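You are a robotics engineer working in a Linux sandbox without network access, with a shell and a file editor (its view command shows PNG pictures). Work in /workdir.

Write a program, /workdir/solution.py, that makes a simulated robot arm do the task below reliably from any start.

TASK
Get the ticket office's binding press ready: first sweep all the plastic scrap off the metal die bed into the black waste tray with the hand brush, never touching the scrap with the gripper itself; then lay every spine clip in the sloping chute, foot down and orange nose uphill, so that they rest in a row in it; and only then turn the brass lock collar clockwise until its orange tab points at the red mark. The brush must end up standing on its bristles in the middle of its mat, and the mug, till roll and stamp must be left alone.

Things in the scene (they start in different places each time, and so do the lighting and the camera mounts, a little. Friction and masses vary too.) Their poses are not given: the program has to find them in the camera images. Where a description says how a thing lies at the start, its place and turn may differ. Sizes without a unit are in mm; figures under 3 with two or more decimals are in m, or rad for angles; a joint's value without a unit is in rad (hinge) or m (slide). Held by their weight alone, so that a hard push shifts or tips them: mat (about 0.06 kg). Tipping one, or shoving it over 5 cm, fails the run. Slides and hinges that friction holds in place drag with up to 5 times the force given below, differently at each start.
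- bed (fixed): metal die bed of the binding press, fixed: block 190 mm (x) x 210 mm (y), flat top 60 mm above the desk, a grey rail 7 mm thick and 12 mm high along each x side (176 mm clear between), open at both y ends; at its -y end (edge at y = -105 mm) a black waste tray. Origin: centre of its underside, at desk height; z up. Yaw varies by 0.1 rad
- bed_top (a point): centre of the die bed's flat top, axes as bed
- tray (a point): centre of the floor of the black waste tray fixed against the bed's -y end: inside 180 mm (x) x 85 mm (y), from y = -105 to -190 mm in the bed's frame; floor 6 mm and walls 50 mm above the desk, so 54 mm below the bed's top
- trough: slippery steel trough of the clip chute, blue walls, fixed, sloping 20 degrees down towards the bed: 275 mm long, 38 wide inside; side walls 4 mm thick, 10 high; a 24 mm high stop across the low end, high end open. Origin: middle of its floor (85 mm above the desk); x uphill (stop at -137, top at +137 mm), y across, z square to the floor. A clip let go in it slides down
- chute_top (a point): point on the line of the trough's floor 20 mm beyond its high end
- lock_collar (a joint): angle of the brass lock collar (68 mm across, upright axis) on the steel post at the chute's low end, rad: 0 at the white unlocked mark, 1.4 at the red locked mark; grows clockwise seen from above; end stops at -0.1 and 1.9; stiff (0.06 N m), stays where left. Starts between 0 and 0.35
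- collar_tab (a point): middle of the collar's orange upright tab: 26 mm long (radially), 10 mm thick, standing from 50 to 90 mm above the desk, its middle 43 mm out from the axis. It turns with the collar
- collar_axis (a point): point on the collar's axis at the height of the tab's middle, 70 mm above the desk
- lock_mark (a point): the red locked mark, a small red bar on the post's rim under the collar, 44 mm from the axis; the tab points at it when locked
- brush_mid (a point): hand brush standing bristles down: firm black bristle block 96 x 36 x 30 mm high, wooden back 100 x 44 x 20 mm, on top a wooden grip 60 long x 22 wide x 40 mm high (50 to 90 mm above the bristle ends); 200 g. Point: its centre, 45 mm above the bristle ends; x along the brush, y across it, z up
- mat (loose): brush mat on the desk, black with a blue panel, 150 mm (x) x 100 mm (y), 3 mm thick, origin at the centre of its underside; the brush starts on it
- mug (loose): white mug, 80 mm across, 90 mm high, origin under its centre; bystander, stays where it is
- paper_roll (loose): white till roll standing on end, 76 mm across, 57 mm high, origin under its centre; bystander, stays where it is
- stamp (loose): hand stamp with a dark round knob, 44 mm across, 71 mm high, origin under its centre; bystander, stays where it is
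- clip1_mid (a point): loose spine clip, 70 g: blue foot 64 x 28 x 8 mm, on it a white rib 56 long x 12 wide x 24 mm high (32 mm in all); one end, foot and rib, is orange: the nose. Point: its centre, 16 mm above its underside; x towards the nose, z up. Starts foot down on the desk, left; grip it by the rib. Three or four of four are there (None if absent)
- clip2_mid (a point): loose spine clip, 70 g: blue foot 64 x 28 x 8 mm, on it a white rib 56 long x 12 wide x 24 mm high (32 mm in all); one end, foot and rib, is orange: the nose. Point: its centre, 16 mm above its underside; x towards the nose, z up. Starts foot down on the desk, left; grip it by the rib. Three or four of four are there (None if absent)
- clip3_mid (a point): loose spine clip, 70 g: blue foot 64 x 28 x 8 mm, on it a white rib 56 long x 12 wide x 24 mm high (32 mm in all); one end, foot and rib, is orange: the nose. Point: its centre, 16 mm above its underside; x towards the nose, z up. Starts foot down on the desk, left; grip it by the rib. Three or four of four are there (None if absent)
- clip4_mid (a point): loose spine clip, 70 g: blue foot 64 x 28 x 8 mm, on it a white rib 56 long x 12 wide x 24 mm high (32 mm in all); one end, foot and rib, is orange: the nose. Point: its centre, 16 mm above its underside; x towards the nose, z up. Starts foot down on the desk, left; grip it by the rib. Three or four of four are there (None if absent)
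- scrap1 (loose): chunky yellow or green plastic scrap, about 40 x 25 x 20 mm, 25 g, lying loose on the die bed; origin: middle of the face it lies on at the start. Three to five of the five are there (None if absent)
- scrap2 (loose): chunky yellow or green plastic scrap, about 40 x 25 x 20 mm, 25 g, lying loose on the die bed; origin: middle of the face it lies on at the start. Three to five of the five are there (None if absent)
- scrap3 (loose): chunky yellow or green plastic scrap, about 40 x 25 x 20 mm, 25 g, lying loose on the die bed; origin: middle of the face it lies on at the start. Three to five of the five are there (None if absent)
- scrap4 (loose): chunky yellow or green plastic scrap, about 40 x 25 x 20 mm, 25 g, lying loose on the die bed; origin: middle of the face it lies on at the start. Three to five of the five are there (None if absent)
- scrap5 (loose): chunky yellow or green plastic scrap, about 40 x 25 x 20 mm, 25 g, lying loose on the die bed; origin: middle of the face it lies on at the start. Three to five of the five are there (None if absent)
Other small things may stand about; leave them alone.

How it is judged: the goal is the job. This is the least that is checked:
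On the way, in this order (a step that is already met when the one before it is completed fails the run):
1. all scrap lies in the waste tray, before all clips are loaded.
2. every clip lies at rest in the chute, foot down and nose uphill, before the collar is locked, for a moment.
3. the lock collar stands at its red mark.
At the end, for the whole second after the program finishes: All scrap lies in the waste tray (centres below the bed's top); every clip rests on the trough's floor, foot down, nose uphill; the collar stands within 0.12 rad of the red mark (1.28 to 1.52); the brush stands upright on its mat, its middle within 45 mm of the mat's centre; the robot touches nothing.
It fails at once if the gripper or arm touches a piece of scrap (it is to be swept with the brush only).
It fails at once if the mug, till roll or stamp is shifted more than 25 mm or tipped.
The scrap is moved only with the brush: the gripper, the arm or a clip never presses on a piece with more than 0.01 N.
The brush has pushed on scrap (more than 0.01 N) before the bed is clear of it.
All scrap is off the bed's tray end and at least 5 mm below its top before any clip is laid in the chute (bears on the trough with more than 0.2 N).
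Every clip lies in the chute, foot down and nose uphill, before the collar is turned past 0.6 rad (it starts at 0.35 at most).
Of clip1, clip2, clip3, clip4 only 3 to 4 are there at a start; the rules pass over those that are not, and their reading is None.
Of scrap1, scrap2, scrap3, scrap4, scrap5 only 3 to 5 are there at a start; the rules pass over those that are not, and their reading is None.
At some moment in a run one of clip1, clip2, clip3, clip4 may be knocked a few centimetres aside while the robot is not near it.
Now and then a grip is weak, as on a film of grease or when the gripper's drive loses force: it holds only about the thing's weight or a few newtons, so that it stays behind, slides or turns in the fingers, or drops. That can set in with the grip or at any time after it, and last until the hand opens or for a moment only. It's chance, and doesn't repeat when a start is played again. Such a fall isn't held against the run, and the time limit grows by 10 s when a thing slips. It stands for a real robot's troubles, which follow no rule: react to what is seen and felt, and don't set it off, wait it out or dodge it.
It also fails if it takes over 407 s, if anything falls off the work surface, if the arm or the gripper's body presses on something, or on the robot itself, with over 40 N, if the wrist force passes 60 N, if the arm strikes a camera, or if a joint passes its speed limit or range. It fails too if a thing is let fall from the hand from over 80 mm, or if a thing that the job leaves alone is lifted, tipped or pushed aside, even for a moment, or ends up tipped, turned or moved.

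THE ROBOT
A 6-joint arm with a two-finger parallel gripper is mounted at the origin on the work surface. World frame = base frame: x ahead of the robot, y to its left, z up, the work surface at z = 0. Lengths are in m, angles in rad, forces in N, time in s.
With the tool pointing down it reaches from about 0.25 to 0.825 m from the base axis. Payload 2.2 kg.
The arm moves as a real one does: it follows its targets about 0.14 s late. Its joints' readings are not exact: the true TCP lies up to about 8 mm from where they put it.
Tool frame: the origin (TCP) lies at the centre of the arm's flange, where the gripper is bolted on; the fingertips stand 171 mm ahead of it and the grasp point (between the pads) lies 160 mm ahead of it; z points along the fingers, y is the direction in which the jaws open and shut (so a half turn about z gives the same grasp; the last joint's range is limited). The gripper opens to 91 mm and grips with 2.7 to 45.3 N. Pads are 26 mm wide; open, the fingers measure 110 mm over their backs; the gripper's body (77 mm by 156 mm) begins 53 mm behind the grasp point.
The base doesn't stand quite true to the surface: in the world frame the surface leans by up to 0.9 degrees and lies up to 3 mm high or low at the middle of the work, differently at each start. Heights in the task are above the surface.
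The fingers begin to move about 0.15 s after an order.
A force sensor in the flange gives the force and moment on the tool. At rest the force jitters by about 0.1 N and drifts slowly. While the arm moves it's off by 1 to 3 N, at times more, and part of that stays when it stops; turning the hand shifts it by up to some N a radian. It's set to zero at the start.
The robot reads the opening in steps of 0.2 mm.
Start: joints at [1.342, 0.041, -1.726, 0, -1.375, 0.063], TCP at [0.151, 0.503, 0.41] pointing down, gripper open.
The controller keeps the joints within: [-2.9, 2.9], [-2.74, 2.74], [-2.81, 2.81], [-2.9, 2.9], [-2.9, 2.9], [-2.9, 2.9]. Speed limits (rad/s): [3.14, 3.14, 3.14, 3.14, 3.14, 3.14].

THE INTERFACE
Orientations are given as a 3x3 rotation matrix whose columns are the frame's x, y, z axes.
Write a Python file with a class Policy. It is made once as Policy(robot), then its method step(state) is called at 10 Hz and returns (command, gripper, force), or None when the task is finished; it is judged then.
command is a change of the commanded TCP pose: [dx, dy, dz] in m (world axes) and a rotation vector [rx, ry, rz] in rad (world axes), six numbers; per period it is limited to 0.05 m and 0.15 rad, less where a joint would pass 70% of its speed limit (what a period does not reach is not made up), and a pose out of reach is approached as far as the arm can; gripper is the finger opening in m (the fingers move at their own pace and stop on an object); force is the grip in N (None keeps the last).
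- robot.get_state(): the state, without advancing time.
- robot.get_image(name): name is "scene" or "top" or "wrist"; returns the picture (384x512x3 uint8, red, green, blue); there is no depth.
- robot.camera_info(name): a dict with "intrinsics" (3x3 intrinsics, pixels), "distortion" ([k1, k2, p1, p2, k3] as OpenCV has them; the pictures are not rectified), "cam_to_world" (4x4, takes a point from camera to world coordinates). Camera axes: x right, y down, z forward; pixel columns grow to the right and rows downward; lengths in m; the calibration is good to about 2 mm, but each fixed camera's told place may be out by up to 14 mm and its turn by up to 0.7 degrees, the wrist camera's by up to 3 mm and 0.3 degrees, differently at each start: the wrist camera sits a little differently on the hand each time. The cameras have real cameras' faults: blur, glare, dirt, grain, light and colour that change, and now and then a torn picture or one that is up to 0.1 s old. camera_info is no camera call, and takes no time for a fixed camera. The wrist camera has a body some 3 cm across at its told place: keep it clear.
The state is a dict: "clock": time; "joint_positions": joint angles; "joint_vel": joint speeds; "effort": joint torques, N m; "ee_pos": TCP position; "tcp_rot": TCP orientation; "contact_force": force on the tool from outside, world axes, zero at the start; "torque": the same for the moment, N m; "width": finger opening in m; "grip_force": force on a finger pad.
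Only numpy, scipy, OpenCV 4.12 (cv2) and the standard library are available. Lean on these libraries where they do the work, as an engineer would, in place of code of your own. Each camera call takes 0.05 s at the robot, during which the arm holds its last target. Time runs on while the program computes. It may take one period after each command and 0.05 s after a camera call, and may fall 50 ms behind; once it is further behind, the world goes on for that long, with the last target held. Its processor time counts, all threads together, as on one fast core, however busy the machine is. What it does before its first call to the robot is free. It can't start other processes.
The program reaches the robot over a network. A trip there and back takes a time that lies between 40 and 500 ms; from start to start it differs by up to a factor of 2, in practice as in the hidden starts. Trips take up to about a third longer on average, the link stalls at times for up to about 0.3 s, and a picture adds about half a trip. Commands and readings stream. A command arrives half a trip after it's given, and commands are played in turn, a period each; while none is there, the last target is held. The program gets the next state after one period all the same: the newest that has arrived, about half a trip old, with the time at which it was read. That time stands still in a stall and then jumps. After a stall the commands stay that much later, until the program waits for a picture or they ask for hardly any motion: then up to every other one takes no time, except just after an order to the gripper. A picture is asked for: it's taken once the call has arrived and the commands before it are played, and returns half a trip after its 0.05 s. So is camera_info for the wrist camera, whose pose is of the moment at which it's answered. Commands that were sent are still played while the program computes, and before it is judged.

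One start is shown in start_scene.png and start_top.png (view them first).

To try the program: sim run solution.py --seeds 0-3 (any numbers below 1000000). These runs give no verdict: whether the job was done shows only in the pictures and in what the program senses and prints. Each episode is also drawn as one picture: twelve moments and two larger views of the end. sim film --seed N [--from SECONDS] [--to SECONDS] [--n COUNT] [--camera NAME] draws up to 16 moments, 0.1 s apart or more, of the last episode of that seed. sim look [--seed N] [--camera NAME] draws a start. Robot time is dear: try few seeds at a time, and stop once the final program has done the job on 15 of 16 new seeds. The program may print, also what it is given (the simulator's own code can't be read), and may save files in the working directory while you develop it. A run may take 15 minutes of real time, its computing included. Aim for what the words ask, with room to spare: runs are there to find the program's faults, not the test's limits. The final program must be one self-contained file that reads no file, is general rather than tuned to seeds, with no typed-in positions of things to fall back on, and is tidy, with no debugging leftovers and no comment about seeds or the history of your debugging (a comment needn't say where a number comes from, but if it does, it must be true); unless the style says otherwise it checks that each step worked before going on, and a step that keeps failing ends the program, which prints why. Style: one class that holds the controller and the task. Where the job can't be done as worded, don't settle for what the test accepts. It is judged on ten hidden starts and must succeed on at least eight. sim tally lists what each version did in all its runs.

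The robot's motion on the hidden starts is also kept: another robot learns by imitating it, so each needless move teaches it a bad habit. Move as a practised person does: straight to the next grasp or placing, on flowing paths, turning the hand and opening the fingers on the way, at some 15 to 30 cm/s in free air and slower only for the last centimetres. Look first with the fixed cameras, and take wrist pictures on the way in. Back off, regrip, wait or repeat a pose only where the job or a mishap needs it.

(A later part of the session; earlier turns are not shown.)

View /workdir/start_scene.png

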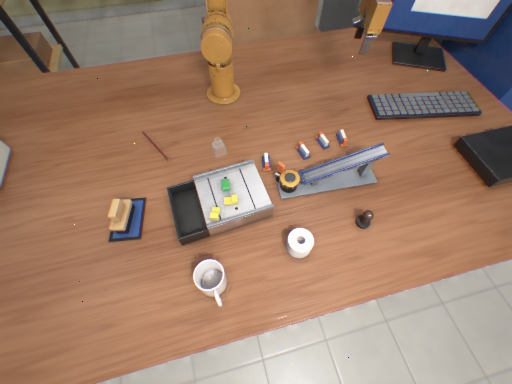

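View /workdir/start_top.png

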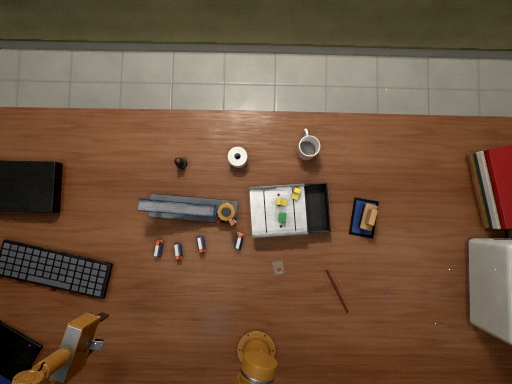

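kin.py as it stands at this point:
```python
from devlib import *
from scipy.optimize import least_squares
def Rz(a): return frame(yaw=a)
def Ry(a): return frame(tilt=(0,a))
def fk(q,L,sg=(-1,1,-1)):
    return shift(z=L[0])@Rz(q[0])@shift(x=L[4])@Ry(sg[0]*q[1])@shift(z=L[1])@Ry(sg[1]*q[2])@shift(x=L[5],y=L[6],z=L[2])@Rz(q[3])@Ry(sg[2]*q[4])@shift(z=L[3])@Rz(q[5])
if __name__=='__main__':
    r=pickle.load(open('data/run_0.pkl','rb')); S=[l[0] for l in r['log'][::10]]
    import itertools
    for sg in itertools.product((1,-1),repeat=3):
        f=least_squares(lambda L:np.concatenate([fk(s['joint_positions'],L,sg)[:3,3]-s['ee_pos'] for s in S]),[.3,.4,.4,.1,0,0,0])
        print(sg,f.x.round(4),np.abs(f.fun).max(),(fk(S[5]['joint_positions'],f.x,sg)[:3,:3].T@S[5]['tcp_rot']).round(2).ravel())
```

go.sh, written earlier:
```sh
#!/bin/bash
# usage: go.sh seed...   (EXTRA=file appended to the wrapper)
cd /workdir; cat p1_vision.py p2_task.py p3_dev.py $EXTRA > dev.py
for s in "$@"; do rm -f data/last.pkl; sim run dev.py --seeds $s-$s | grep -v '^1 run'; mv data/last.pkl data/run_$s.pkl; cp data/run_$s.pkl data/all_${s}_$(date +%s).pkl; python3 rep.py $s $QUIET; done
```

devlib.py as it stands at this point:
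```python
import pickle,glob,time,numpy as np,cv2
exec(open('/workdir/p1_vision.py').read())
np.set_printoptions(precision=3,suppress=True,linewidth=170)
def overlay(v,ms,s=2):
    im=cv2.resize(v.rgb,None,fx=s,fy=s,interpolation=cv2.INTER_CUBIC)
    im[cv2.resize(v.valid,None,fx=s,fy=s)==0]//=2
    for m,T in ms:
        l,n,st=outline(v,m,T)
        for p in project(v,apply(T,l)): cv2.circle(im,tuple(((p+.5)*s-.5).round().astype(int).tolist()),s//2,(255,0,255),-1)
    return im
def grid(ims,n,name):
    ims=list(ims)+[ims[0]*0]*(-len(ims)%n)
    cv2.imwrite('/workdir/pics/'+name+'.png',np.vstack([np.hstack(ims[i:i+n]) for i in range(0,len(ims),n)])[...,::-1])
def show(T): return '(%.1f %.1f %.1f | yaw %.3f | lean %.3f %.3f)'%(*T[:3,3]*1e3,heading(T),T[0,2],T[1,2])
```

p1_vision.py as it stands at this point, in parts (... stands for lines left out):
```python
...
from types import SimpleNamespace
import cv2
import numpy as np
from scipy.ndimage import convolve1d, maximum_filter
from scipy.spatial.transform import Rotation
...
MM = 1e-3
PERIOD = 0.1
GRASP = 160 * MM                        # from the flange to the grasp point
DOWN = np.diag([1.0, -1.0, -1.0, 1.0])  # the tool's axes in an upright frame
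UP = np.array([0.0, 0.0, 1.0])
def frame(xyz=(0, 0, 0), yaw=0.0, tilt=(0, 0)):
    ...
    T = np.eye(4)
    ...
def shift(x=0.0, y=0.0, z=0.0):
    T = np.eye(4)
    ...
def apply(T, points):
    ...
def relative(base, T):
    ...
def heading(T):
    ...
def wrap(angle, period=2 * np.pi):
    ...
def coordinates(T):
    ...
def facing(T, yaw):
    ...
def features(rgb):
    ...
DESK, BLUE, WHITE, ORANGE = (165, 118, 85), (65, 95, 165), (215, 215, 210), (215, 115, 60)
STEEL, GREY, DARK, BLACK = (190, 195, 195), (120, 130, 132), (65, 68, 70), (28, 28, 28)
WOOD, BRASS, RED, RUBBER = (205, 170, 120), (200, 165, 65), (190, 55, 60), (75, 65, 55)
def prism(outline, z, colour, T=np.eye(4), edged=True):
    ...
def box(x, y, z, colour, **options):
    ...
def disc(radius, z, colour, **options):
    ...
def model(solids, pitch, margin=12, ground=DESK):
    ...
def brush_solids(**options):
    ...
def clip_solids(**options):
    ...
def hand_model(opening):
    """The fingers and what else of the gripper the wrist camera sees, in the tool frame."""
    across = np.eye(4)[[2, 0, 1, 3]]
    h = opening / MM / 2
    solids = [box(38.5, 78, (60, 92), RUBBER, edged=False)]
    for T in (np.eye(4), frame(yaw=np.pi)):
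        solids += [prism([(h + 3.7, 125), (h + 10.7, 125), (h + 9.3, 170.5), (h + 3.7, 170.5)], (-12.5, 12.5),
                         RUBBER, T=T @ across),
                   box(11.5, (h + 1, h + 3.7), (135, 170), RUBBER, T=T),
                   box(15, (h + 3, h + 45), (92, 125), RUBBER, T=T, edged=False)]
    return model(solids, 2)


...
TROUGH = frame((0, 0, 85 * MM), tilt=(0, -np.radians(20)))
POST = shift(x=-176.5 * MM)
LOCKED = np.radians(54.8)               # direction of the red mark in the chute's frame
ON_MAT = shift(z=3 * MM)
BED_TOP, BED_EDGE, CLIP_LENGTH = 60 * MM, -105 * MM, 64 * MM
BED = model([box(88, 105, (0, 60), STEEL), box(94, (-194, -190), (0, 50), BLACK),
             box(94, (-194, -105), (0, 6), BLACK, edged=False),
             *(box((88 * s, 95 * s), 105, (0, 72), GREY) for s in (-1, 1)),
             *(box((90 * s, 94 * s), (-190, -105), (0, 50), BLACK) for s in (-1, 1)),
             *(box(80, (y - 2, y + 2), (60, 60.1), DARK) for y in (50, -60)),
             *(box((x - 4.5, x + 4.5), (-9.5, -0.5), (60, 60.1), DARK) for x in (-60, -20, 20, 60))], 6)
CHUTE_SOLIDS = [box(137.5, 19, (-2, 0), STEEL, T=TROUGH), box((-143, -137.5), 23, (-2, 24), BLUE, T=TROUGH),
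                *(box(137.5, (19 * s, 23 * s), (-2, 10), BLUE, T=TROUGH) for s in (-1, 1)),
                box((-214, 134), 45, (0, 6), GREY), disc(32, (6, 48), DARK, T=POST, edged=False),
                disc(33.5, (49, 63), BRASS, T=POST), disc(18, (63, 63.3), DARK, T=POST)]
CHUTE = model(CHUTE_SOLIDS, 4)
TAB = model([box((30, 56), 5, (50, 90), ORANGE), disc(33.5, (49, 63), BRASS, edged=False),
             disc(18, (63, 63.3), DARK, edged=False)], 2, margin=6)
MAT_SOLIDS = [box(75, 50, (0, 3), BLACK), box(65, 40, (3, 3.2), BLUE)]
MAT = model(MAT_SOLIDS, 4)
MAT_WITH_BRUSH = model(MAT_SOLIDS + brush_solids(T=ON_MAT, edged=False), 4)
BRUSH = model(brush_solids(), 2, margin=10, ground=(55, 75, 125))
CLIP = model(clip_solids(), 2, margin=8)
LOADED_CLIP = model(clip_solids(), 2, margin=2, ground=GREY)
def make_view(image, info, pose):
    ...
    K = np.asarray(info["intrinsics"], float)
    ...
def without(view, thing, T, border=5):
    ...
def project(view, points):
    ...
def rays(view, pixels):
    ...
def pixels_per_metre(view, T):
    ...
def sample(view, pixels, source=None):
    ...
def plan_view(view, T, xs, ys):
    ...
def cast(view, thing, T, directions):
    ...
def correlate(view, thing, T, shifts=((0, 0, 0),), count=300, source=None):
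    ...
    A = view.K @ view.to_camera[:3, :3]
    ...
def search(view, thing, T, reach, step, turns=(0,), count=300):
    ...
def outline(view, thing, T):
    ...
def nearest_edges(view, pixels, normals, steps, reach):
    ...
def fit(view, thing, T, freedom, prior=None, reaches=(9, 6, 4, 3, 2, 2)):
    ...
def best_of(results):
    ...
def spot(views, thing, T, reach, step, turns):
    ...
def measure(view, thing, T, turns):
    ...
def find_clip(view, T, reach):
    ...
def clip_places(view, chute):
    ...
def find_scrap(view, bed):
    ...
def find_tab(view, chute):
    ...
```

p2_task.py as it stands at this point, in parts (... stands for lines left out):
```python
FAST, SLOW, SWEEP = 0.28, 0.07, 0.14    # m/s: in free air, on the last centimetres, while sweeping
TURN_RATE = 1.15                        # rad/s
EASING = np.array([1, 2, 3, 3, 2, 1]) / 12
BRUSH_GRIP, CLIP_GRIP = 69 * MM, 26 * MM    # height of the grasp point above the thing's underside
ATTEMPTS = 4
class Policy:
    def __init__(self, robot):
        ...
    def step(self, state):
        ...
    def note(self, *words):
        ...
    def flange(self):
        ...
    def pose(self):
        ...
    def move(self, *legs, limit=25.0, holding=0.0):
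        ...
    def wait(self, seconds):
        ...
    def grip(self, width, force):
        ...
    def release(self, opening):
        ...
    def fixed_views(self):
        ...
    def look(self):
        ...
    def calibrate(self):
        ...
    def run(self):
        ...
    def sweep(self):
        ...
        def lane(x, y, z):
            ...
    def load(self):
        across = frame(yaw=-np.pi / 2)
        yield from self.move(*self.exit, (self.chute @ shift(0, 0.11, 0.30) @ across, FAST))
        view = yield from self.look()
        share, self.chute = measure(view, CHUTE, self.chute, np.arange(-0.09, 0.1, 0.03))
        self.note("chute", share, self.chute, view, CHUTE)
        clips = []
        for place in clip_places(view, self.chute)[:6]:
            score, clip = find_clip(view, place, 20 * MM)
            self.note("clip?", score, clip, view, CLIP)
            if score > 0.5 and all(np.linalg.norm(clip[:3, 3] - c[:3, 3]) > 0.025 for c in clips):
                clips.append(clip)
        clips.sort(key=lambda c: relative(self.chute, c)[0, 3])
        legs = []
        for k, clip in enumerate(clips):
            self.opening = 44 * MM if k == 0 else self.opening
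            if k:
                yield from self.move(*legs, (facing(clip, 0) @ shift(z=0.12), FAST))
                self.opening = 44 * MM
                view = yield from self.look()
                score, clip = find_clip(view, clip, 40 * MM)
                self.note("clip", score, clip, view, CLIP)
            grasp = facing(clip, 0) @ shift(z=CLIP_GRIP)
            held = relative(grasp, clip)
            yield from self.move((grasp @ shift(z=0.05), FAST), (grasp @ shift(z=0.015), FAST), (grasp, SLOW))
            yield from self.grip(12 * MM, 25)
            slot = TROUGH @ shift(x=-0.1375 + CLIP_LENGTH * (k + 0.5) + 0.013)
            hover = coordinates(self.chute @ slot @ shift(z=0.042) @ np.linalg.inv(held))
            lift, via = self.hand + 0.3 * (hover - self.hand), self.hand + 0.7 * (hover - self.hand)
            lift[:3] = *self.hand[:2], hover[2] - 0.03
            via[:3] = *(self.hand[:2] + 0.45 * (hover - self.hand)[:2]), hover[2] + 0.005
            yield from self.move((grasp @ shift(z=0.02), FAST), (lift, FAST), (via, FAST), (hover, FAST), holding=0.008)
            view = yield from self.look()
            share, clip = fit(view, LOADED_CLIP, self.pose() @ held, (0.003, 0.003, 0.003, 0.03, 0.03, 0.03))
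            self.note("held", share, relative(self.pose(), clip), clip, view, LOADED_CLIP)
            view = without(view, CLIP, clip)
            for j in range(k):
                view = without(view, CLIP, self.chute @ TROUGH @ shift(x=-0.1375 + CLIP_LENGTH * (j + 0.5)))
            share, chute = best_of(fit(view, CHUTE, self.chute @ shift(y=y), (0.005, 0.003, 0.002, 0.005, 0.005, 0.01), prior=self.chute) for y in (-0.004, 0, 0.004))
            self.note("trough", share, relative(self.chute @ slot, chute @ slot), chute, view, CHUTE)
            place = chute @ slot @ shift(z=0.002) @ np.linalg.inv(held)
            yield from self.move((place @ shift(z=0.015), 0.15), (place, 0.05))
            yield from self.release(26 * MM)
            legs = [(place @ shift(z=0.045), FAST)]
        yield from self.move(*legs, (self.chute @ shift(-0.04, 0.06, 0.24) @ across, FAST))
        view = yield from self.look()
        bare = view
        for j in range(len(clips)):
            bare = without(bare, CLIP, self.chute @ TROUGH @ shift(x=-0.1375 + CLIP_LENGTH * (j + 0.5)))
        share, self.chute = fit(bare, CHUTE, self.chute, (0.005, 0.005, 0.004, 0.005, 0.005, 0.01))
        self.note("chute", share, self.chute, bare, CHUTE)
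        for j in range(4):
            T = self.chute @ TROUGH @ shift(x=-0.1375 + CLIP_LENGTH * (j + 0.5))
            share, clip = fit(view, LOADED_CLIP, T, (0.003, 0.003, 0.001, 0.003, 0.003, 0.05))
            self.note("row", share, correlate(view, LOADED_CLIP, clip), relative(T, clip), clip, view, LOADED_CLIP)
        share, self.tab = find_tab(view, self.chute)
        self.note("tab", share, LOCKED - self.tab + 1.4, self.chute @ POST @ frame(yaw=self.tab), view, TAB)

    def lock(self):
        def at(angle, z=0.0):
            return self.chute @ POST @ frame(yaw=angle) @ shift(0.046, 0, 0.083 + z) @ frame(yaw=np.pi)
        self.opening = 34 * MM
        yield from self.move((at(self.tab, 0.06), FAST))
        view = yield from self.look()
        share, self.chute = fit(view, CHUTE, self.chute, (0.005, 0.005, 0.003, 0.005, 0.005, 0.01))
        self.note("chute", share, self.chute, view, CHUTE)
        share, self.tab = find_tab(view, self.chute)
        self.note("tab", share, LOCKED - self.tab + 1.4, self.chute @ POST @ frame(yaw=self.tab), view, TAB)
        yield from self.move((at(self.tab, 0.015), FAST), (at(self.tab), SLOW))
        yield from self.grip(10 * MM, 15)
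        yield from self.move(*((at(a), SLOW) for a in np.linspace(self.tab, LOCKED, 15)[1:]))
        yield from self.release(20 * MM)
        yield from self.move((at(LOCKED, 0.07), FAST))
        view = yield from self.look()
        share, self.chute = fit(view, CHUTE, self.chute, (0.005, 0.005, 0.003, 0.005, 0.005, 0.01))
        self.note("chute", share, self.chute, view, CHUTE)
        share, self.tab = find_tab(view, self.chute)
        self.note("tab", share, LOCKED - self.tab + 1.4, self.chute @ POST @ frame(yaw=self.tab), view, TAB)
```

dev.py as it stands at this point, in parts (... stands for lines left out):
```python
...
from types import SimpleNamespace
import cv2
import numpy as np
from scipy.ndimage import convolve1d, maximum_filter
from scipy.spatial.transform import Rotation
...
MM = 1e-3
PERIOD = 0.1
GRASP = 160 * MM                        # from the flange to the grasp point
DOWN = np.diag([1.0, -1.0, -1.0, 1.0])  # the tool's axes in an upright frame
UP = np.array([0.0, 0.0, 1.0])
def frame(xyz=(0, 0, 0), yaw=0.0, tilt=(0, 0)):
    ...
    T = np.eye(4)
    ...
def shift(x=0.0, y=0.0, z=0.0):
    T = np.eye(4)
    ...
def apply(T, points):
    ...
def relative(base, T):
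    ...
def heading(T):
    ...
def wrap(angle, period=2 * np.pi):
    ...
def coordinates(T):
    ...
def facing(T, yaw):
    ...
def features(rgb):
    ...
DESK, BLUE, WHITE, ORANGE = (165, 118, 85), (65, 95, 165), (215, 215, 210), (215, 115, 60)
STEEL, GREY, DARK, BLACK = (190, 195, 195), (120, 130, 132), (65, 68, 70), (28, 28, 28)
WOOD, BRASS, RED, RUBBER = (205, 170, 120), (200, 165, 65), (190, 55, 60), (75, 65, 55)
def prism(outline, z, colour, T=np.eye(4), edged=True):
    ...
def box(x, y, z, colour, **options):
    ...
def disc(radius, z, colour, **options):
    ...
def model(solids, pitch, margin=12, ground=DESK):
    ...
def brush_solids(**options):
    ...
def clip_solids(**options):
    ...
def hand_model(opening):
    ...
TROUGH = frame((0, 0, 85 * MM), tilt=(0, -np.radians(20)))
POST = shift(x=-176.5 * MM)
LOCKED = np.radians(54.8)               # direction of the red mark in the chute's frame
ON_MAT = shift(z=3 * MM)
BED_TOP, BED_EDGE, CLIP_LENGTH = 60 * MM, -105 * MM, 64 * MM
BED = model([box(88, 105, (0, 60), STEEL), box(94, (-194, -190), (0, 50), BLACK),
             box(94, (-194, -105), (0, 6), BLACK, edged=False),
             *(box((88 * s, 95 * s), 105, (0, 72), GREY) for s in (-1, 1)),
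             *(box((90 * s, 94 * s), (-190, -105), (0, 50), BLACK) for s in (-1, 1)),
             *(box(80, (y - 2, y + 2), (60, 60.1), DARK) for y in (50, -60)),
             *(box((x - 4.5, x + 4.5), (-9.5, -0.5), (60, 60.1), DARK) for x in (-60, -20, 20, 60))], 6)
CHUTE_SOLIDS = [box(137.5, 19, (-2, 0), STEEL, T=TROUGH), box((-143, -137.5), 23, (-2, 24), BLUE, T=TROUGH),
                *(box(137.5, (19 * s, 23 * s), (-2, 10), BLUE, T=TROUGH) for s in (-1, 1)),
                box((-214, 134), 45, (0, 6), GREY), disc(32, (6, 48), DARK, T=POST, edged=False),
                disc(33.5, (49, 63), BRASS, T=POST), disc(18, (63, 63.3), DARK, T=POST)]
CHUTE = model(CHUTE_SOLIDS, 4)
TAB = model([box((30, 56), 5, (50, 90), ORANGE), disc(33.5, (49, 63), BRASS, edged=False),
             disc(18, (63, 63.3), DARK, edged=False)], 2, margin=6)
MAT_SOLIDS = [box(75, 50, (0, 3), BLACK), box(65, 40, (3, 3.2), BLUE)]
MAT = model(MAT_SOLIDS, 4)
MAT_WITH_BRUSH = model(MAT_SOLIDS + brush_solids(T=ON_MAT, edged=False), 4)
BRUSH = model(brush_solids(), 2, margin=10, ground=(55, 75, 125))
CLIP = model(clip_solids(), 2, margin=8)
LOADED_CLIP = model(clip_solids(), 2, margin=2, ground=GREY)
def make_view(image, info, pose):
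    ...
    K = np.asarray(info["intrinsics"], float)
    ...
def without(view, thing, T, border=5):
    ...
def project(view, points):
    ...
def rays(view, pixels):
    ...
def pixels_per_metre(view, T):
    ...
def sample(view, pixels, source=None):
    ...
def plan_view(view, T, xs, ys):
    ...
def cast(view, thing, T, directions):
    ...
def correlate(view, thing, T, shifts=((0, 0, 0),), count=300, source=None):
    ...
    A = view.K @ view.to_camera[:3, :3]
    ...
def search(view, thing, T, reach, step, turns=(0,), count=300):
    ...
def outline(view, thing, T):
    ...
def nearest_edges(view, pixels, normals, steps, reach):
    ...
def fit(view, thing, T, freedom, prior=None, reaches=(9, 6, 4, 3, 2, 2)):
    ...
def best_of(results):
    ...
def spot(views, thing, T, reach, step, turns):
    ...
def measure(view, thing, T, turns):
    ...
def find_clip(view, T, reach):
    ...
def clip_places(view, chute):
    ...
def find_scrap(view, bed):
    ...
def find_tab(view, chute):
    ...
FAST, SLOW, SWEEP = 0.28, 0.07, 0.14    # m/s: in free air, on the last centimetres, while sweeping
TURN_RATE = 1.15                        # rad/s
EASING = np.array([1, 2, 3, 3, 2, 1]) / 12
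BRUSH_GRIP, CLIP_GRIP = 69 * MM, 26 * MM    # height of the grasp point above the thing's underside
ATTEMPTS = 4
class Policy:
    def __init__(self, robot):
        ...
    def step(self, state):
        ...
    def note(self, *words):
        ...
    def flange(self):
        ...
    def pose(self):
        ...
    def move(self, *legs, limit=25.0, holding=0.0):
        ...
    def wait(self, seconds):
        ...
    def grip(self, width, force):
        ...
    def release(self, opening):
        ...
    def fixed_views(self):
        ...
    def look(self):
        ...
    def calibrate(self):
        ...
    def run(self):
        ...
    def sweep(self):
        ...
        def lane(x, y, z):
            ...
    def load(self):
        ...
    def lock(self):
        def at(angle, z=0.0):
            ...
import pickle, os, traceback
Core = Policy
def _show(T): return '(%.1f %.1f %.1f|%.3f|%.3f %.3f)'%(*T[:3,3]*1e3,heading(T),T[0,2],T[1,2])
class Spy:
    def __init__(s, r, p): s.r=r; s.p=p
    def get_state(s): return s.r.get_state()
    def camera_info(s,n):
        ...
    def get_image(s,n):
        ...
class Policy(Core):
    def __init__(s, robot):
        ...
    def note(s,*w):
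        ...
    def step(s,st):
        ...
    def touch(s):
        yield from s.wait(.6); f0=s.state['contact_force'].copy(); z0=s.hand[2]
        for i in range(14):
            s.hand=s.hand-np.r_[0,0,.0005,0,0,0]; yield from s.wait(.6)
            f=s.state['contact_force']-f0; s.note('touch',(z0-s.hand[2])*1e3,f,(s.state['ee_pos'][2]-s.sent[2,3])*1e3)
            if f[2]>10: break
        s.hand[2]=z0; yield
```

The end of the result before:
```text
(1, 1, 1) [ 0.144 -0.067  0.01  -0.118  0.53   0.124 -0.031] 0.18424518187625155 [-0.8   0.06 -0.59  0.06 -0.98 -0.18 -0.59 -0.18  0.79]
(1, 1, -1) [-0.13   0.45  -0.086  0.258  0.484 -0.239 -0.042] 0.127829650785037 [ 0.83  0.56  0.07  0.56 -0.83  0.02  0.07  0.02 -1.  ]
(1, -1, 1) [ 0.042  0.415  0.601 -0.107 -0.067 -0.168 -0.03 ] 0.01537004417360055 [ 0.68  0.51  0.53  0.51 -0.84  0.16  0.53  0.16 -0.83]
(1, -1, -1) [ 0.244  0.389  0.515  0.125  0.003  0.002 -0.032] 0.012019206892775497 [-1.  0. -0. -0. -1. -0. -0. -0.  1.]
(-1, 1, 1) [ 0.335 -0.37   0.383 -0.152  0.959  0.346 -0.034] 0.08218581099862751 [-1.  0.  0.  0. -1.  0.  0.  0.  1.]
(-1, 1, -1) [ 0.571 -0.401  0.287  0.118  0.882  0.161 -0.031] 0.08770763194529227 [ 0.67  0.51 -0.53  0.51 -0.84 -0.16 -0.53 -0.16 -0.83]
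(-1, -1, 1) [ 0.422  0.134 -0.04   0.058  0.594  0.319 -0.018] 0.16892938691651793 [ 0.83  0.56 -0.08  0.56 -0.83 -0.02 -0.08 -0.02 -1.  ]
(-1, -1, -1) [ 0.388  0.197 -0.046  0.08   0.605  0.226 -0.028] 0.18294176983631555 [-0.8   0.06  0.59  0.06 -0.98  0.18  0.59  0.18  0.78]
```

```bash
cd /workdir; cat > kin.py <<'E'
from devlib import *
from scipy.optimize import least_squares
def Rz(a): c,s=np.cos(a),np.sin(a); return np.array([[c,-s,0,0],[s,c,0,0],[0,0,1,0],[0,0,0,1.]])
def Ry(a): c,s=np.cos(a),np.sin(a); return np.array([[c,0,s,0],[0,1,0,0],[-s,0,c,0],[0,0,0,1.]])
def fk(q,L):
    return Rz(q[0])@shift(*L[0:3])@Ry(q[1])@shift(L[3],0,L[4])@Ry(-q[2])@shift(L[5],0,L[6])@Rz(q[3])@shift(L[7],L[8],0)@Ry(-q[4])@shift(L[9],0,L[10])@Rz(q[5]+np.pi)
r=pickle.load(open('data/run_0.pkl','rb')); S=[l[0] for l in r['log'][::10]]
f=least_squares(lambda L:np.concatenate([fk(s['joint_positions'],L)[:3,3]-s['ee_pos'] for s in S]),[0,0,.3,0,.4,0,.4,0,0,0,.1]);L=f.x
def ik(T,q):
    def res(q):
        A=fk(q,L); return np.r_[A[:3,3]-T[:3,3],Rotation.from_matrix(A[:3,:3]@T[:3,:3].T).as_rotvec()]
    return least_squares(res,q,method='lm').x
if __name__=='__main__':
    print(f.x.round(4),np.abs(f.fun).max())
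    import sys
    r=pickle.load(open(f'data/run_{sys.argv[1]}.pkl','rb'))
    for a,b in zip(sys.argv[2::2],sys.argv[3::2]):
      q0=None
      for st,h,o,f in r['log']:
        if float(a)<=st['clock']<=float(b):
            q=ik(frame(h[:3],h[3],h[4:])@DOWN@shift(z=-GRASP),st['joint_positions'])
            if q0 is None: q0=st['joint_positions']
            print('%.2f'%st['clock'],((q-q0)*1e3).round(1),((st['joint_positions']-q0)*1e3).round(1),st['effort'][:3].round(1))
      print()
E
python3 kin.py 0 67.3 68.6 57.8 59.4 44.8 46 64.6 67.5
```

```text
[ 0.     0.011  0.249  0.     0.392 -0.     0.518 -0.    -0.044  0.     0.129] 2.1796364713111416e-10
67.43 [ 1.4  5.1 -2.1  1.3  7.1 -1.4] [0. 0. 0. 0. 0. 0.] [ -3.5 -12.4  19.9]
67.54 [ 2.7 12.2 -4.   3.3 16.1 -3.1] [-0.5  0.3  0.6  0.3 -0.2 -0. ] [ -3.5 -12.3  19.9]
67.65 [ 4.6 21.4 -6.4  5.7 27.7 -5.3] [-0.7  0.4  0.9  0.4 -0.3 -0. ] [ -3.6 -12.3  19.9]
67.77 [ 6.9 30.5 -8.7  8.1 39.3 -7.2] [-0.8  0.4  1.   0.5 -0.3 -0. ] [ -3.6 -12.   19.9]
67.84 [  9.   38.  -10.6   9.8  48.9  -8.6] [-0.8  0.7  1.1  0.7 -0.3 -0. ] [ -3.4 -11.6  19.7]
67.96 [ 10.8  42.8 -12.   10.8  55.3  -9.3] [-0.8  2.8  1.1  1.4 -0.3 -0.7] [ -2.3 -10.7  18.4]
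68.07 [ 11.9  45.5 -12.8  11.3  58.9  -9.6] [-0.8  7.9  1.1  2.9  4.7 -2. ] [ -0.1 -10.4  15.4]
68.17 [ 12.4  46.9 -13.2  11.5  60.8  -9.7] [-0.8 15.5  1.1  4.9 16.  -3.8] [  3.3 -10.9  11.4]
68.27 [ 12.6  47.3 -13.3  11.6  61.4  -9.8] [ 0.1 24.6  1.1  7.1 28.2 -5.8] [  3.9 -12.1   6.2]
68.33 [ 12.6  47.3 -13.3  11.6  61.4  -9.8] [ 1.8 29.7  0.6  8.5 35.1 -6.8] [  3.6 -12.3   5. ]
68.44 [ 12.6  47.3 -13.3  11.6  61.4  -9.8] [ 5.5 38.5 -4.4 10.5 46.3 -8.4] [  3.3 -13.6   6.6]
68.56 [ 12.6  47.3 -13.3  11.6  61.4  -9.8] [ 5.8 39.2 -4.3 10.4 50.  -9.1] [7.8 2.3 2.5]

58.02 [ 3.1  4.2 -2.9  0.1  9.7  0.8] [0. 0. 0. 0. 0. 0.] [ -3.6 -11.3  19.6]
58.10 [ 6.7 10.2 -5.9  0.3 21.8  1.7] [-0.2  0.2  0.2 -0.  -0.1 -0. ] [ -3.6 -11.3  19.7]
58.23 [11.2 18.2 -9.5  0.8 37.1  2.7] [-0.4  0.4  0.5 -0.  -0.1 -0. ] [ -3.6 -11.3  19.7]
58.34 [ 15.6  26.6 -12.8   1.6  51.8   3.3] [-0.4  0.4  0.6  0.  -0.1  0. ] [ -3.6 -11.3  19.6]
58.42 [ 19.1  33.7 -15.2   2.5  63.2   3.3] [-0.4  0.5  0.6  0.  -0.1 -0. ] [ -3.1 -10.9  19.5]
58.52 [ 21.2  38.6 -16.6   3.4  70.2   3. ] [-0.4  1.5  0.6  0.  -0.1 -0. ] [ -1.  -10.1  18. ]
58.61 [ 22.4  41.4 -17.4   4.   73.9   2.6] [-0.4  3.7  0.6  0.   1.4  0.6] [ 2.4 -9.6 15.5]
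58.74 [ 23.   42.9 -17.8   4.3  75.8   2.4] [ 1.7 10.8  0.6 -0.  18.5  1.7] [ 4.1 -9.8  8.4]
58.83 [ 23.2  43.4 -17.9   4.5  76.5   2.4] [ 5.8 17.1  0.3  0.4 31.3  2.4] [  3.8 -10.1   4.3]
58.92 [ 23.2  43.4 -17.9   4.5  76.5   2.4] [11.4 25.3 -4.7  1.7 46.   3. ] [  3.2 -11.3   5.9]
59.03 [ 23.2  43.4 -17.9   4.5  76.5   2.4] [ 16.5  33.3 -10.6   2.5  59.    3.1] [  3.  -12.6   6.6]
59.14 [ 23.2  43.4 -17.9   4.5  76.5   2.4] [ 19.7  38.9 -13.8   3.4  67.7   3.1] [  3.1 -12.7   6.4]
59.23 [ 23.2  43.4 -17.9   4.5  76.5   2.4] [ 21.2  41.5 -15.    3.9  71.7   3.1] [  3.1 -12.7   6.2]
59.33 [ 23.2  43.4 -17.9   4.5  76.5   2.4] [ 22.   43.2 -15.9   4.2  74.5   3.1] [  3.2 -12.4   6.1]

44.88 [ -1.7  77.5 -28.8   2.4 106.   -6. ] [0. 0. 0. 0. 0. 0.] [ 1.8 -2.3  4.1]
44.98 [ -1.7  77.5 -28.8   2.4 106.   -6. ] [ -0.   27.7 -13.1   0.   39.6  -2. ] [ 1.9 -5.7  4.6]
45.08 [ -1.7  77.5 -28.8   2.4 106.   -6. ] [ -0.   49.7 -21.8   0.   69.   -3.5] [ 1.7 -8.2  5. ]
45.18 [ -1.7  77.5 -28.8   2.4 106.   -6. ] [ -0.   64.7 -26.3   0.   88.6  -4.4] [ 1.3 -9.1  4.6]
45.27 [ -1.7  77.5 -28.8   2.4 106.   -6. ] [  0.   72.  -28.    0.   98.2  -4.8] [ 1.  -8.5  4.3]
45.35 [ -1.7  77.5 -28.8   2.4 106.   -6. ] [ -0.   74.7 -28.5  -0.  102.2  -5. ] [ 0.8 -7.6  4.1]
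45.46 [ -1.7  77.5 -28.8   2.4 106.   -6. ] [  0.   76.1 -28.7   0.  104.6  -5.2] [ 0.3 -7.   3.9]
45.58 [ -1.7  77.5 -28.8   2.4 106.   -6. ] [ -0.   76.5 -28.8  -0.  105.3  -5.3] [-0.2 -6.6  3.9]
45.68 [ -1.7  77.5 -28.8   2.4 106.   -6. ] [  0.   76.7 -28.9  -0.  105.4  -5.4] [-0.5 -6.6  3.9]
45.78 [ -1.7  77.5 -28.8   2.4 106.   -6. ] [  0.   76.8 -28.9  -0.  105.5  -5.4] [-0.9 -6.6  3.9]
45.88 [ -1.7  77.5 -28.8   2.4 106.   -6. ] [ -0.   76.9 -29.   -0.  105.5  -5.4] [-1.3 -6.6  3.9]
45.95 [ -1.7  77.5 -28.8   2.4 106.   -6. ] [  0.1  76.9 -28.8   0.2 105.6  -5.5] [-1.5 -6.5  3.9]

64.60 [-0.8 -0.7 -1.   0.3  0.3 -0. ] [0. 0. 0. 0. 0. 0.] [  3.2 -12.7   4.5]
64.69 [-1.1 -4.1 -0.5  0.9 -3.2 -3.2] [ 0. -0. -0. -0.  0. -0.] [  3.1 -12.6   4.5]
64.80 [ -2.3 -14.9   0.5   4.1 -12.3 -20.4] [ 0. -0. -0. -0.  0.  0.] [  3.  -12.3   4.4]
64.90 [ -5.4 -36.6   2.4  11.9 -29.4 -62.6] [ 0. -0. -0. -0.  0.  0.] [  3.  -12.3   4.4]
64.97 [ -11.   -68.8    5.8   25.6  -53.7 -137.1] [ 0.  0. -0. -0. -0. -0.] [  3.  -12.2   4.3]
65.09 [ -19.9 -105.5   11.5   44.6  -80.7 -241.2] [ 0.  0. -0. -0.  0. -0.] [  3.  -12.1   4.3]
65.17 [ -33.1 -139.9   19.2   67.1 -105.3 -365.8] [ 0.   0.  -0.  -0.   0.  -0.4] [  2.8 -16.1   4.5]
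65.28 [ -51.5 -166.5   27.4   91.9 -122.4 -502.5] [ 0.  -0.1 -0.1 -0.   0.  -5.7] [  1.6 -34.1   5.4]
65.38 [ -75.3 -184.2   35.6  118.1 -132.2 -645. ] [  0.   -7.3  -0.2   0.   -8.3 -23.8] [ -1.9 -39.9   7.6]
65.49 [-103.5 -194.5   43.8  145.9 -136.5 -792.7] [ -0.8 -30.2  -0.1   7.3 -26.3 -68.8] [ -4.5 -37.1  11.3]
65.57 [-134.9 -199.1   52.7  175.3 -137.7 -944.4] [  -3.8  -52.3   -0.1   16.5  -42.7 -119.4] [ -4.6 -36.2  15.2]
65.57 [ -168.7  -198.8    63.1   206.2  -138.1 -1099.1] [  -3.8  -52.3   -0.1   16.5  -42.7 -119.4] [ -4.6 -36.2  15.2]
65.80 [ -205.2  -193.2    75.7   238.5  -138.  -1257.1] [ -27.7 -132.2    8.6   61.7  -98.8 -369.1] [ -5.  -28.4  19.2]
65.88 [ -244.3  -181.5    91.    272.4  -137.7 -1418.5] [ -40.9 -153.3   14.9   79.8 -112.  -468.5] [ -5.5 -25.8  19. ]
65.98 [ -281.6  -166.    107.8   304.4  -138.1 -1568.3] [ -61.6 -174.3   23.   103.5 -123.9 -594.8] [ -3.6 -23.   18.2]
66.10 [ -312.6  -150.3   123.8   331.   -139.5 -1691.5] [ -84.3 -185.3   29.3  127.6 -130.1 -728.3] [ -6.2 -27.7  20.4]
66.19 [ -333.1  -138.7   135.5   348.9  -141.2 -1773.4] [-109.7 -191.6   36.5  152.4 -132.5 -857. ] [ -5.5 -26.1  20.2]
66.29 [ -343.3  -132.6   141.6   357.8  -142.3 -1814.2] [ -141.7  -194.5    46.1   181.8  -133.6 -1007.3] [ -5.1 -25.3  20.3]
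66.38 [ -346.7  -130.6   143.7   360.8  -142.7 -1827.8] [ -173.7  -194.5    56.    210.5  -133.9 -1149.6] [ -5.2 -12.8  20.8]
66.49 [ -346.7  -130.6   143.7   360.8  -142.7 -1827.8] [ -214.1  -190.8    71.    246.   -133.9 -1321.3] [-4.8 -5.6 20.1]
66.60 [ -346.7  -130.6   143.7   360.8  -142.7 -1827.8] [ -255.   -177.7    88.    281.1  -133.9 -1487. ] [-3.5 -8.7 20.3]
66.70 [ -344.2  -129.6   141.7   360.   -139.5 -1828.2] [ -289.   -162.5   103.8   309.9  -133.9 -1620.2] [ -2.2 -11.3  20. ]
67.43 [ -343.6  -125.6   140.6   361.1  -134.4 -1829.2] [ -344.9  -130.7   142.7   359.8  -141.5 -1827.9] [ -3.5 -12.4  19.9]
```

```bash
cd /workdir; python3 - <<'E'
s=open('p1_vision.py').read()
s=s.replace("box(38.5, 78, (60, 92), RUBBER","box(38.5, 78, (50, 67), RUBBER").replace("box(15, (h + 3, h + 45), (92, 125), RUBBER","box(14, (h + 3, h + 45), (67, 116), RUBBER")
open('p1_vision.py','w').write(s)
s=open('p2_task.py').read()
s=s.replace("self.grip(12 * MM, 25)","self.grip(12 * MM, 16)").replace("self.grip(10 * MM, 15)","self.grip(10 * MM, 10)")
s=s.replace("slot @ shift(z=0.042) @","slot @ shift(z=0.05) @")
s=s.replace("(via, FAST), (hover, FAST), holding","(via, FAST), (hover, FAST), (self.chute @ slot @ shift(z=0.022) @ np.linalg.inv(held), 0.12), holding")
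s=s.replace("place = chute @ slot @ shift(z=0.002) @ np.linalg.inv(held)","place = chute @ slot @ shift(z=0.003) @ np.linalg.inv(held)\n            self.chute = chute")
s=s.replace("(place @ shift(z=0.015), 0.15), (place, 0.05))","(place @ shift(z=0.014), 0.04), (place, 0.04))")
s=s.replace("LOCKED, 15)[1:]))","LOCKED, 15)[1:]), limit=40)")
open('p2_task.py','w').write(s)
E
sed -i 's/range(14)/range(10)/; s/\.0005,0,0,0\]; yield from s.wait(.6)/.001,0,0,0]; yield from s.wait(.6)/; s/f\[2\]>10/f[2]>3/' touch.txt
EXTRA=touch.txt ./go.sh 1 2 3 4 | grep -v 'touch.* \[.*[ -]0\.[0-9]* *\]'
```

```text
seed 1: ran (79.63 s, 0.46 s of it while the program computed)
  peaks (forces smoothed over 0.04 s; joint_speed as a share of its limit): {'wrist_N': 26.97, 'joint_speed': 0.51}
seed 1 drawn, picture: /workdir/pics/film_21_1.png
   0.0 #2 fingers 0.676 (-1.1 -1.8 -0.1|-0.000|-0.000 -0.000)
   6.7 #3 bed 0.756 (598.1 -143.0 7.5|0.084|0.000 0.011) 1052 1.000 [0.076 0.011]
   9.1 #4 mat 0.880 (551.3 -444.3 9.0|0.066|-0.000 0.000)
   9.1 #4 brush 0.721 0.840 (547.6 -438.6 12.0|0.041|-0.000 0.000)
   11.4 #4 grip 0.022 34.939
   20.9 #4 lost
   21.7 #5 after 867 0.697 0.017 (0.5 -0.0 -69.2|0.000|0.036 -0.003) (558.5 -95.3 67.9|0.083|0.038 0.010)
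   21.8 #5 lost
   27.2 #6 chute 0.855 (619.7 210.7 6.3|1.548|0.015 -0.005)
   27.2 #6 clip? 0.798 (457.6 129.5 8.8|-2.537|-0.005 0.015)
   27.2 #6 clip? 0.863 (496.8 305.0 9.8|-0.393|-0.010 -0.012)
   27.2 #6 clip? 0.836 (380.3 224.4 9.8|-3.059|0.003 0.015)
   27.2 #6 clip? 0.771 (420.7 374.0 10.0|0.027|-0.004 -0.016)
   30.2 #6 grip 0.012 15.952
   34.0 #7 held 0.782 (-0.5 0.3 -27.0|-3.131|0.010 -0.018) (618.9 116.7 79.3|1.554|-0.011 -0.355)
   34.0 #7 trough 0.649 (-3.2 -2.5 1.9|0.001|-0.001 0.005) (622.6 207.1 7.1|1.547|0.010 -0.006)
   38.6 #8 clip 0.772 (379.5 223.1 9.6|-3.049|0.004 0.015)
   40.8 #8 grip 0.012 15.949
   44.1 #9 held 0.604 (-1.9 0.4 -30.5|-3.135|0.027 -0.040) (623.0 175.0 99.3|1.550|-0.039 -0.372)
   44.1 #9 trough 0.819 (2.6 0.8 -0.9|0.002|-0.000 0.004) (622.1 209.8 7.1|1.547|0.006 -0.006)
   48.4 #10 clip 0.598 (475.6 342.9 9.6|-0.536|-0.011 -0.011)
   50.7 #10 grip 0.012 15.955
   54.3 #11 held 0.775 (0.5 1.1 -24.6|-0.005|0.011 -0.026) (622.0 235.0 126.2|1.541|0.024 -0.338)
   54.3 #11 trough 0.874 (-1.5 -0.1 -0.3|-0.004|-0.001 -0.003) (621.6 208.6 6.3|1.544|0.010 -0.007)
   58.8 #12 clip 0.814 (408.3 379.5 10.4|0.260|0.000 -0.016)
   61.2 #12 grip 0.012 15.993
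   64.2 #13 held 0.600 (-0.3 1.2 -26.7|0.003|0.032 -0.017) (623.9 293.6 145.4|1.544|0.017 -0.318)
   64.2 #13 trough 0.772 (-0.1 1.7 -0.7|-0.000|-0.000 -0.001) (619.8 208.8 5.6|1.544|0.011 -0.008)
   66.1 #13 force [  5.926   8.64  -22.845]
   66.8 #14 chute 0.694 (619.0 205.7 9.4|1.543|0.014 -0.009)
   66.8 #14 row 0.000 [0.] (0.0 0.0 0.0|0.000|0.000 0.000) (617.0 106.1 57.4|1.538|0.003 -0.351)
   66.8 #14 row 0.000 [0.] (0.0 -0.0 0.0|0.000|0.000 0.000) (618.9 166.0 79.9|1.538|0.003 -0.351)
   66.8 #14 row 0.600 [0.35] (0.1 -2.1 0.2|0.008|0.000 -0.003) (623.0 225.9 102.5|1.547|0.006 -0.351)
   66.8 #14 row 0.196 [0.43] (-1.3 -1.4 0.7|-0.081|-0.000 0.030) (624.2 284.4 124.9|1.452|-0.027 -0.350)
   66.8 #14 tab 0.000 1.950 (614.2 29.2 7.8|1.950|0.014 -0.009)
   70.6 #15 chute 0.778 (620.3 206.7 5.7|1.547|0.010 -0.014)
   70.6 #15 tab 0.698 0.083 (616.2 30.3 3.3|-2.462|0.010 -0.014)
   74.1 #15 grip 0.010 10.002
   78.1 #16 chute 0.711 (621.9 207.1 6.3|1.550|0.007 -0.014)
   78.1 #16 tab 0.046 0.258 (618.2 30.7 3.9|-2.635|0.007 -0.014)
seed 2: ran (73.46 s, 0.88 s of it while the program computed)
  peaks (forces smoothed over 0.04 s; joint_speed as a share of its limit): {'wrist_N': 21.72, 'joint_speed': 0.52}
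seed 2 drawn, picture: /workdir/pics/film_22_2.png
   0.0 #2 fingers 0.693 (-2.3 0.6 0.6|0.000|-0.000 0.000)
   5.8 #3 bed 0.806 (558.3 -162.1 4.5|-0.090|-0.002 0.006) 835 1.000 [ 0.078 -0.045]
   8.0 #4 mat 0.971 (438.1 -434.8 1.1|-0.324|-0.001 0.000)
   8.0 #4 brush 0.684 0.888 (437.2 -430.8 4.3|-0.259|-0.001 0.000)
   10.3 #4 grip 0.022 34.920
   15.7 #4 touch 4.000 [-0.68  -0.106  4.964] 0.697
   19.8 #5 after 0 0.835 0.779 (-3.0 0.0 -64.8|0.001|0.088 0.010) (561.0 -312.5 139.1|-0.089|0.087 0.008)
   26.1 #6 chute 0.844 (605.8 219.1 8.9|1.471|-0.005 -0.007)
   26.1 #6 clip? 0.882 (472.1 44.2 7.7|-0.390|-0.006 0.007)
   26.1 #6 clip? 0.841 (472.7 138.8 8.3|3.020|0.007 -0.005)
   26.1 #6 clip? 0.830 (432.3 224.0 8.6|-0.089|-0.007 0.005)
   26.1 #6 clip? 0.897 (380.5 325.5 8.7|-3.135|0.008 -0.004)
   26.1 #6 clip? 0.151 (649.7 432.5 10.7|-2.707|0.009 -0.001)
   29.2 #6 grip 0.012 15.955
   32.4 #7 held 0.722 (3.8 0.6 -26.9|0.002|-0.002 -0.012) (595.4 128.3 82.5|1.476|-0.026 -0.350)
   32.4 #7 trough 0.858 (0.2 -2.6 -0.4|0.003|0.000 0.004) (608.5 219.1 8.6|1.473|-0.010 -0.006)
   36.8 #8 clip 0.774 (473.4 138.5 7.5|3.023|0.007 -0.006)
   38.9 #8 grip 0.012 15.985
   41.7 #9 held 0.757 (1.3 0.3 -26.7|3.131|-0.001 -0.009) (604.1 182.7 103.4|1.464|-0.051 -0.345)
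   41.7 #9 trough 0.841 (0.0 1.5 -0.5|-0.000|-0.000 -0.001) (607.1 219.5 8.1|1.473|-0.009 -0.007)
   46.1 #10 clip 0.848 (431.4 224.8 8.7|-0.074|-0.007 0.004)
   48.1 #10 grip 0.012 15.946
   51.0 #11 held 0.856 (1.9 0.5 -26.1|-0.000|-0.002 -0.013) (607.6 246.6 126.6|1.478|-0.029 -0.349)
   51.0 #11 trough 0.860 (0.7 0.6 0.8|-0.002|-0.002 0.000) (606.4 220.1 9.1|1.472|-0.009 -0.009)
   55.2 #12 clip 0.808 (378.7 325.0 9.3|-3.125|0.008 -0.005)
   57.3 #12 grip 0.012 15.977
   60.4 #13 held 0.798 (1.0 0.4 -26.5|3.138|0.004 -0.012) (613.0 304.2 149.1|1.472|-0.053 -0.351)
   60.4 #13 trough 0.884 (1.2 1.2 -0.9|0.001|0.000 -0.001) (605.4 221.7 8.6|1.473|-0.008 -0.009)
   64.8 #14 chute 0.820 (605.4 220.0 8.0|1.476|-0.008 -0.009)
   64.8 #14 row 0.551 [0.717] (-0.1 -3.3 0.2|-0.020|0.000 0.007) (598.9 120.4 56.2|1.457|-0.047 -0.348)
   64.8 #14 row 0.754 [0.691] (0.1 4.8 0.4|-0.009|-0.000 0.004) (596.3 180.9 78.8|1.469|-0.044 -0.349)
   64.8 #14 row 0.927 [0.828] (-0.1 -0.7 0.3|-0.008|0.000 0.004) (607.4 239.9 101.1|1.470|-0.044 -0.349)
   64.8 #14 row 0.932 [0.848] (0.5 -0.9 0.4|-0.004|-0.001 0.002) (613.1 300.1 123.9|1.474|-0.043 -0.349)
   64.8 #14 tab 0.820 0.284 (588.7 44.3 6.3|-2.735|-0.008 -0.009)
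   66.7 #15 chute 0.703 (609.1 217.0 7.1|1.473|-0.009 -0.008)
   66.7 #15 tab 0.515 0.312 (591.8 41.3 5.5|-2.766|-0.009 -0.008)
   68.5 #15 grip 0.010 9.992
   72.0 #16 chute 0.796 (607.7 217.0 7.1|1.475|-0.009 -0.010)
   72.0 #16 tab 0.046 0.240 (590.7 41.3 5.1|-2.692|-0.009 -0.010)
seed 3: ran (71.69 s, 0.36 s of it while the program computed)
  peaks (forces smoothed over 0.04 s; joint_speed as a share of its limit): {'wrist_N': 22.38, 'joint_speed': 0.49}
seed 3 drawn, picture: /workdir/pics/film_23_3.png
   0.0 #2 fingers 0.671 (0.4 0.4 -0.8|-0.000|-0.000 -0.000)
   6.2 #3 bed 0.807 (506.2 -64.0 2.9|0.011|-0.006 0.005) 809 1.000 [0.046 0.009]
   8.8 #4 mat 0.872 (509.5 -408.0 1.9|0.041|-0.002 0.000)
   8.8 #4 brush 0.698 0.883 (507.4 -406.4 5.0|0.272|-0.001 -0.000)
   11.2 #4 grip 0.022 34.956
   16.9 #4 touch 4.000 [-1.372 -0.54   8.104] 0.935
   22.3 #5 after 0 0.829 0.615 (1.5 0.4 -63.2|0.004|0.053 0.002) (528.3 -212.5 139.0|0.014|0.048 0.007)
   29.0 #6 chute 0.774 (545.3 312.0 5.7|1.495|-0.012 -0.005)
   29.0 #6 clip? 0.914 (413.9 110.4 3.8|-3.013|0.007 -0.011)
   29.0 #6 clip? 0.822 (439.7 390.9 5.9|-2.906|0.008 -0.010)
   29.0 #6 clip? 0.846 (398.3 282.8 4.8|-0.365|-0.001 0.013)
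   29.0 #6 clip? 0.267 (316.5 605.1 4.6|-0.082|-0.005 0.012)
   29.0 #6 clip? 0.343 (320.8 649.4 4.5|-0.180|-0.003 0.013)
   32.4 #6 grip 0.000 0.000
   32.5 #6 lost
   33.4 #7 held 0.046 (-1.2 -3.6 -25.5|-3.140|-0.001 -0.001) (413.0 106.7 4.3|-3.012|0.006 -0.011)
   33.4 #7 trough 0.651 (-2.6 -3.9 1.2|-0.001|0.000 0.001) (549.1 308.8 6.0|1.493|-0.013 -0.004)
   41.9 #8 clip 0.818 (398.6 281.2 4.8|-0.348|-0.002 0.012)
   44.1 #8 grip 0.012 15.933
   47.6 #9 held 0.790 (1.6 0.9 -25.8|-0.003|-0.005 -0.016) (544.8 275.0 101.0|1.495|-0.026 -0.349)
   47.6 #9 trough 0.890 (2.8 2.6 -0.7|0.005|-0.000 0.001) (546.8 311.9 6.3|1.498|-0.016 -0.004)
   52.0 #10 clip 0.885 (440.2 391.5 7.7|-2.916|0.008 -0.011)
   54.2 #10 grip 0.012 15.997
   57.6 #11 held 0.809 (-2.2 0.1 -29.8|3.134|0.004 0.003) (547.2 340.9 121.7|1.496|-0.036 -0.349)
   57.6 #11 trough 0.842 (-0.2 -0.6 -0.1|-0.002|-0.000 0.010) (548.2 311.7 6.1|1.492|-0.025 -0.004)
   62.1 #12 chute 0.766 (547.2 312.1 6.8|1.499|-0.022 -0.006)
   62.1 #12 row 0.525 [0.657] (0.0 -1.6 0.1|-0.019|0.001 0.007) (540.6 212.8 55.0|1.487|-0.052 -0.346)
   62.1 #12 row 0.651 [0.767] (0.0 -4.3 0.4|-0.010|0.000 0.004) (547.1 272.3 77.8|1.497|-0.049 -0.347)
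   62.1 #12 row 0.088 [-0.035] (1.8 -2.9 -0.7|-0.050|0.002 0.019) (549.7 334.4 99.6|1.454|-0.064 -0.344)
   62.1 #12 row 0.035 [0.03] (-0.7 -3.5 0.1|-0.034|0.001 0.013) (553.8 391.5 121.9|1.471|-0.058 -0.345)
   62.1 #12 tab 0.869 0.060 (534.6 136.1 5.4|-2.487|-0.022 -0.006)
   64.2 #13 chute 0.640 (546.3 307.9 3.0|1.498|-0.020 -0.008)
   64.2 #13 tab 0.632 0.050 (533.4 131.9 1.4|-2.479|-0.020 -0.008)
   66.2 #13 grip 0.011 9.987
   70.1 #14 chute 0.696 (548.4 308.0 5.3|1.498|-0.022 -0.010)
   70.1 #14 tab 0.074 0.485 (535.6 131.9 3.3|-2.913|-0.022 -0.010)
seed 4: ran (77.08 s, 1.08 s of it while the program computed)
  peaks (forces smoothed over 0.04 s; joint_speed as a share of its limit): {'wrist_N': 19.47, 'joint_speed': 0.56}
seed 4 drawn, picture: /workdir/pics/film_24_4.png
   0.0 #2 fingers 0.692 (0.8 0.4 2.7|-0.000|-0.000 -0.000)
   5.9 #3 bed 0.544 (593.5 -150.8 9.9|-0.085|0.002 0.001) 1393 1.000 [0.074 0.013]
   8.2 #4 mat 0.958 (558.8 -446.7 11.2|-0.117|-0.001 0.001)
   8.2 #4 brush 0.744 0.928 (558.1 -440.5 14.2|-0.183|-0.001 0.001)
   10.6 #4 grip 0.022 34.979
   16.2 #4 touch 4.000 [-0.935 -0.635  4.647] 0.639
   21.4 #5 after 0 0.834 0.532 (1.0 0.1 -69.1|0.002|0.045 0.004) (601.8 -301.8 139.3|-0.083|0.048 0.001)
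   27.7 #6 chute 0.643 (598.6 214.6 8.3|1.501|0.014 -0.003)
   27.7 #6 clip? 0.929 (392.4 360.0 11.3|-2.867|-0.002 0.014)
   27.7 #6 clip? 0.852 (453.8 90.1 9.9|-2.957|-0.001 0.014)
   27.7 #6 clip? 0.868 (442.2 271.3 11.4|0.232|0.002 -0.014)
   27.7 #6 clip? 0.828 (479.9 166.8 10.5|-0.085|-0.003 -0.013)
   27.7 #6 clip? 0.121 (280.7 179.7 12.9|0.012|-0.002 -0.014)
   30.9 #6 grip 0.012 15.963
   34.2 #7 held 0.761 (1.9 0.5 -26.1|-3.140|0.003 -0.017) (593.2 118.7 81.4|1.498|-0.028 -0.345)
   34.2 #7 trough 0.667 (-3.2 -3.6 2.3|0.002|-0.001 0.006) (602.2 210.6 9.5|1.502|0.008 -0.003)
   38.5 #8 clip 0.873 (479.6 166.2 11.7|-0.075|-0.002 -0.014)
   40.6 #8 grip 0.012 15.981
   41.4 #8 lost
   42.0 #9 held 0.179 (-0.2 2.5 -26.1|-0.001|0.001 0.003) (480.1 171.5 92.3|0.428|0.001 -0.114)
   42.0 #9 trough 0.903 (-0.9 0.3 1.9|0.037|0.001 -0.017) (600.5 209.1 10.9|1.542|0.011 -0.002)
   49.1 #10 clip 0.867 (441.1 269.8 11.6|0.230|0.002 -0.013)
   51.3 #10 grip 0.012 15.990
   53.9 #11 held 0.766 (2.0 -0.2 -26.6|-0.005|0.003 0.009) (602.1 236.8 128.7|1.534|-0.008 -0.340)
   53.9 #11 trough 0.862 (2.0 -1.1 -2.4|-0.033|0.000 0.013) (600.6 211.9 9.3|1.506|0.010 -0.002)
   58.1 #12 clip 0.805 (390.6 358.4 10.6|-2.867|-0.002 0.013)
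   60.4 #12 grip 0.012 15.958
   63.6 #13 held 0.745 (-1.1 -0.0 -29.9|-3.133|0.010 -0.014) (607.2 299.2 145.4|1.512|-0.026 -0.354)
   63.6 #13 trough 0.862 (2.7 0.3 -0.6|-0.000|-0.000 0.007) (600.9 214.6 9.7|1.503|0.003 -0.002)
   68.0 #14 chute 0.725 (598.7 214.5 8.6|1.504|0.006 -0.003)
   68.0 #14 row 0.505 [0.669] (0.5 -4.9 0.1|0.006|0.000 -0.002) (597.3 115.6 57.5|1.509|-0.015 -0.344)
   68.0 #14 row 0.781 [0.744] (0.6 -4.8 0.2|0.003|0.000 -0.001) (601.3 175.6 79.7|1.505|-0.017 -0.344)
   68.0 #14 row 0.753 [0.842] (1.1 1.1 0.0|0.077|0.002 -0.028) (599.6 236.4 101.8|1.584|0.010 -0.344)
   68.0 #14 row 0.054 [0.023] (1.2 1.9 -0.4|0.013|0.000 -0.005) (603.0 296.6 123.5|1.516|-0.013 -0.345)
   68.0 #14 tab 0.607 0.294 (587.0 38.4 8.1|-2.717|0.006 -0.003)
   70.0 #15 chute 0.604 (601.2 210.9 7.6|1.504|0.007 -0.004)
   70.0 #15 tab 0.758 0.329 (589.5 34.8 7.0|-2.751|0.007 -0.004)
   72.0 #15 grip 0.010 9.996
   75.6 #16 chute 0.609 (602.2 211.5 9.8|1.507|0.002 -0.004)
   75.6 #16 tab 0.091 0.379 (590.9 35.4 9.1|-2.799|0.002 -0.004)
```

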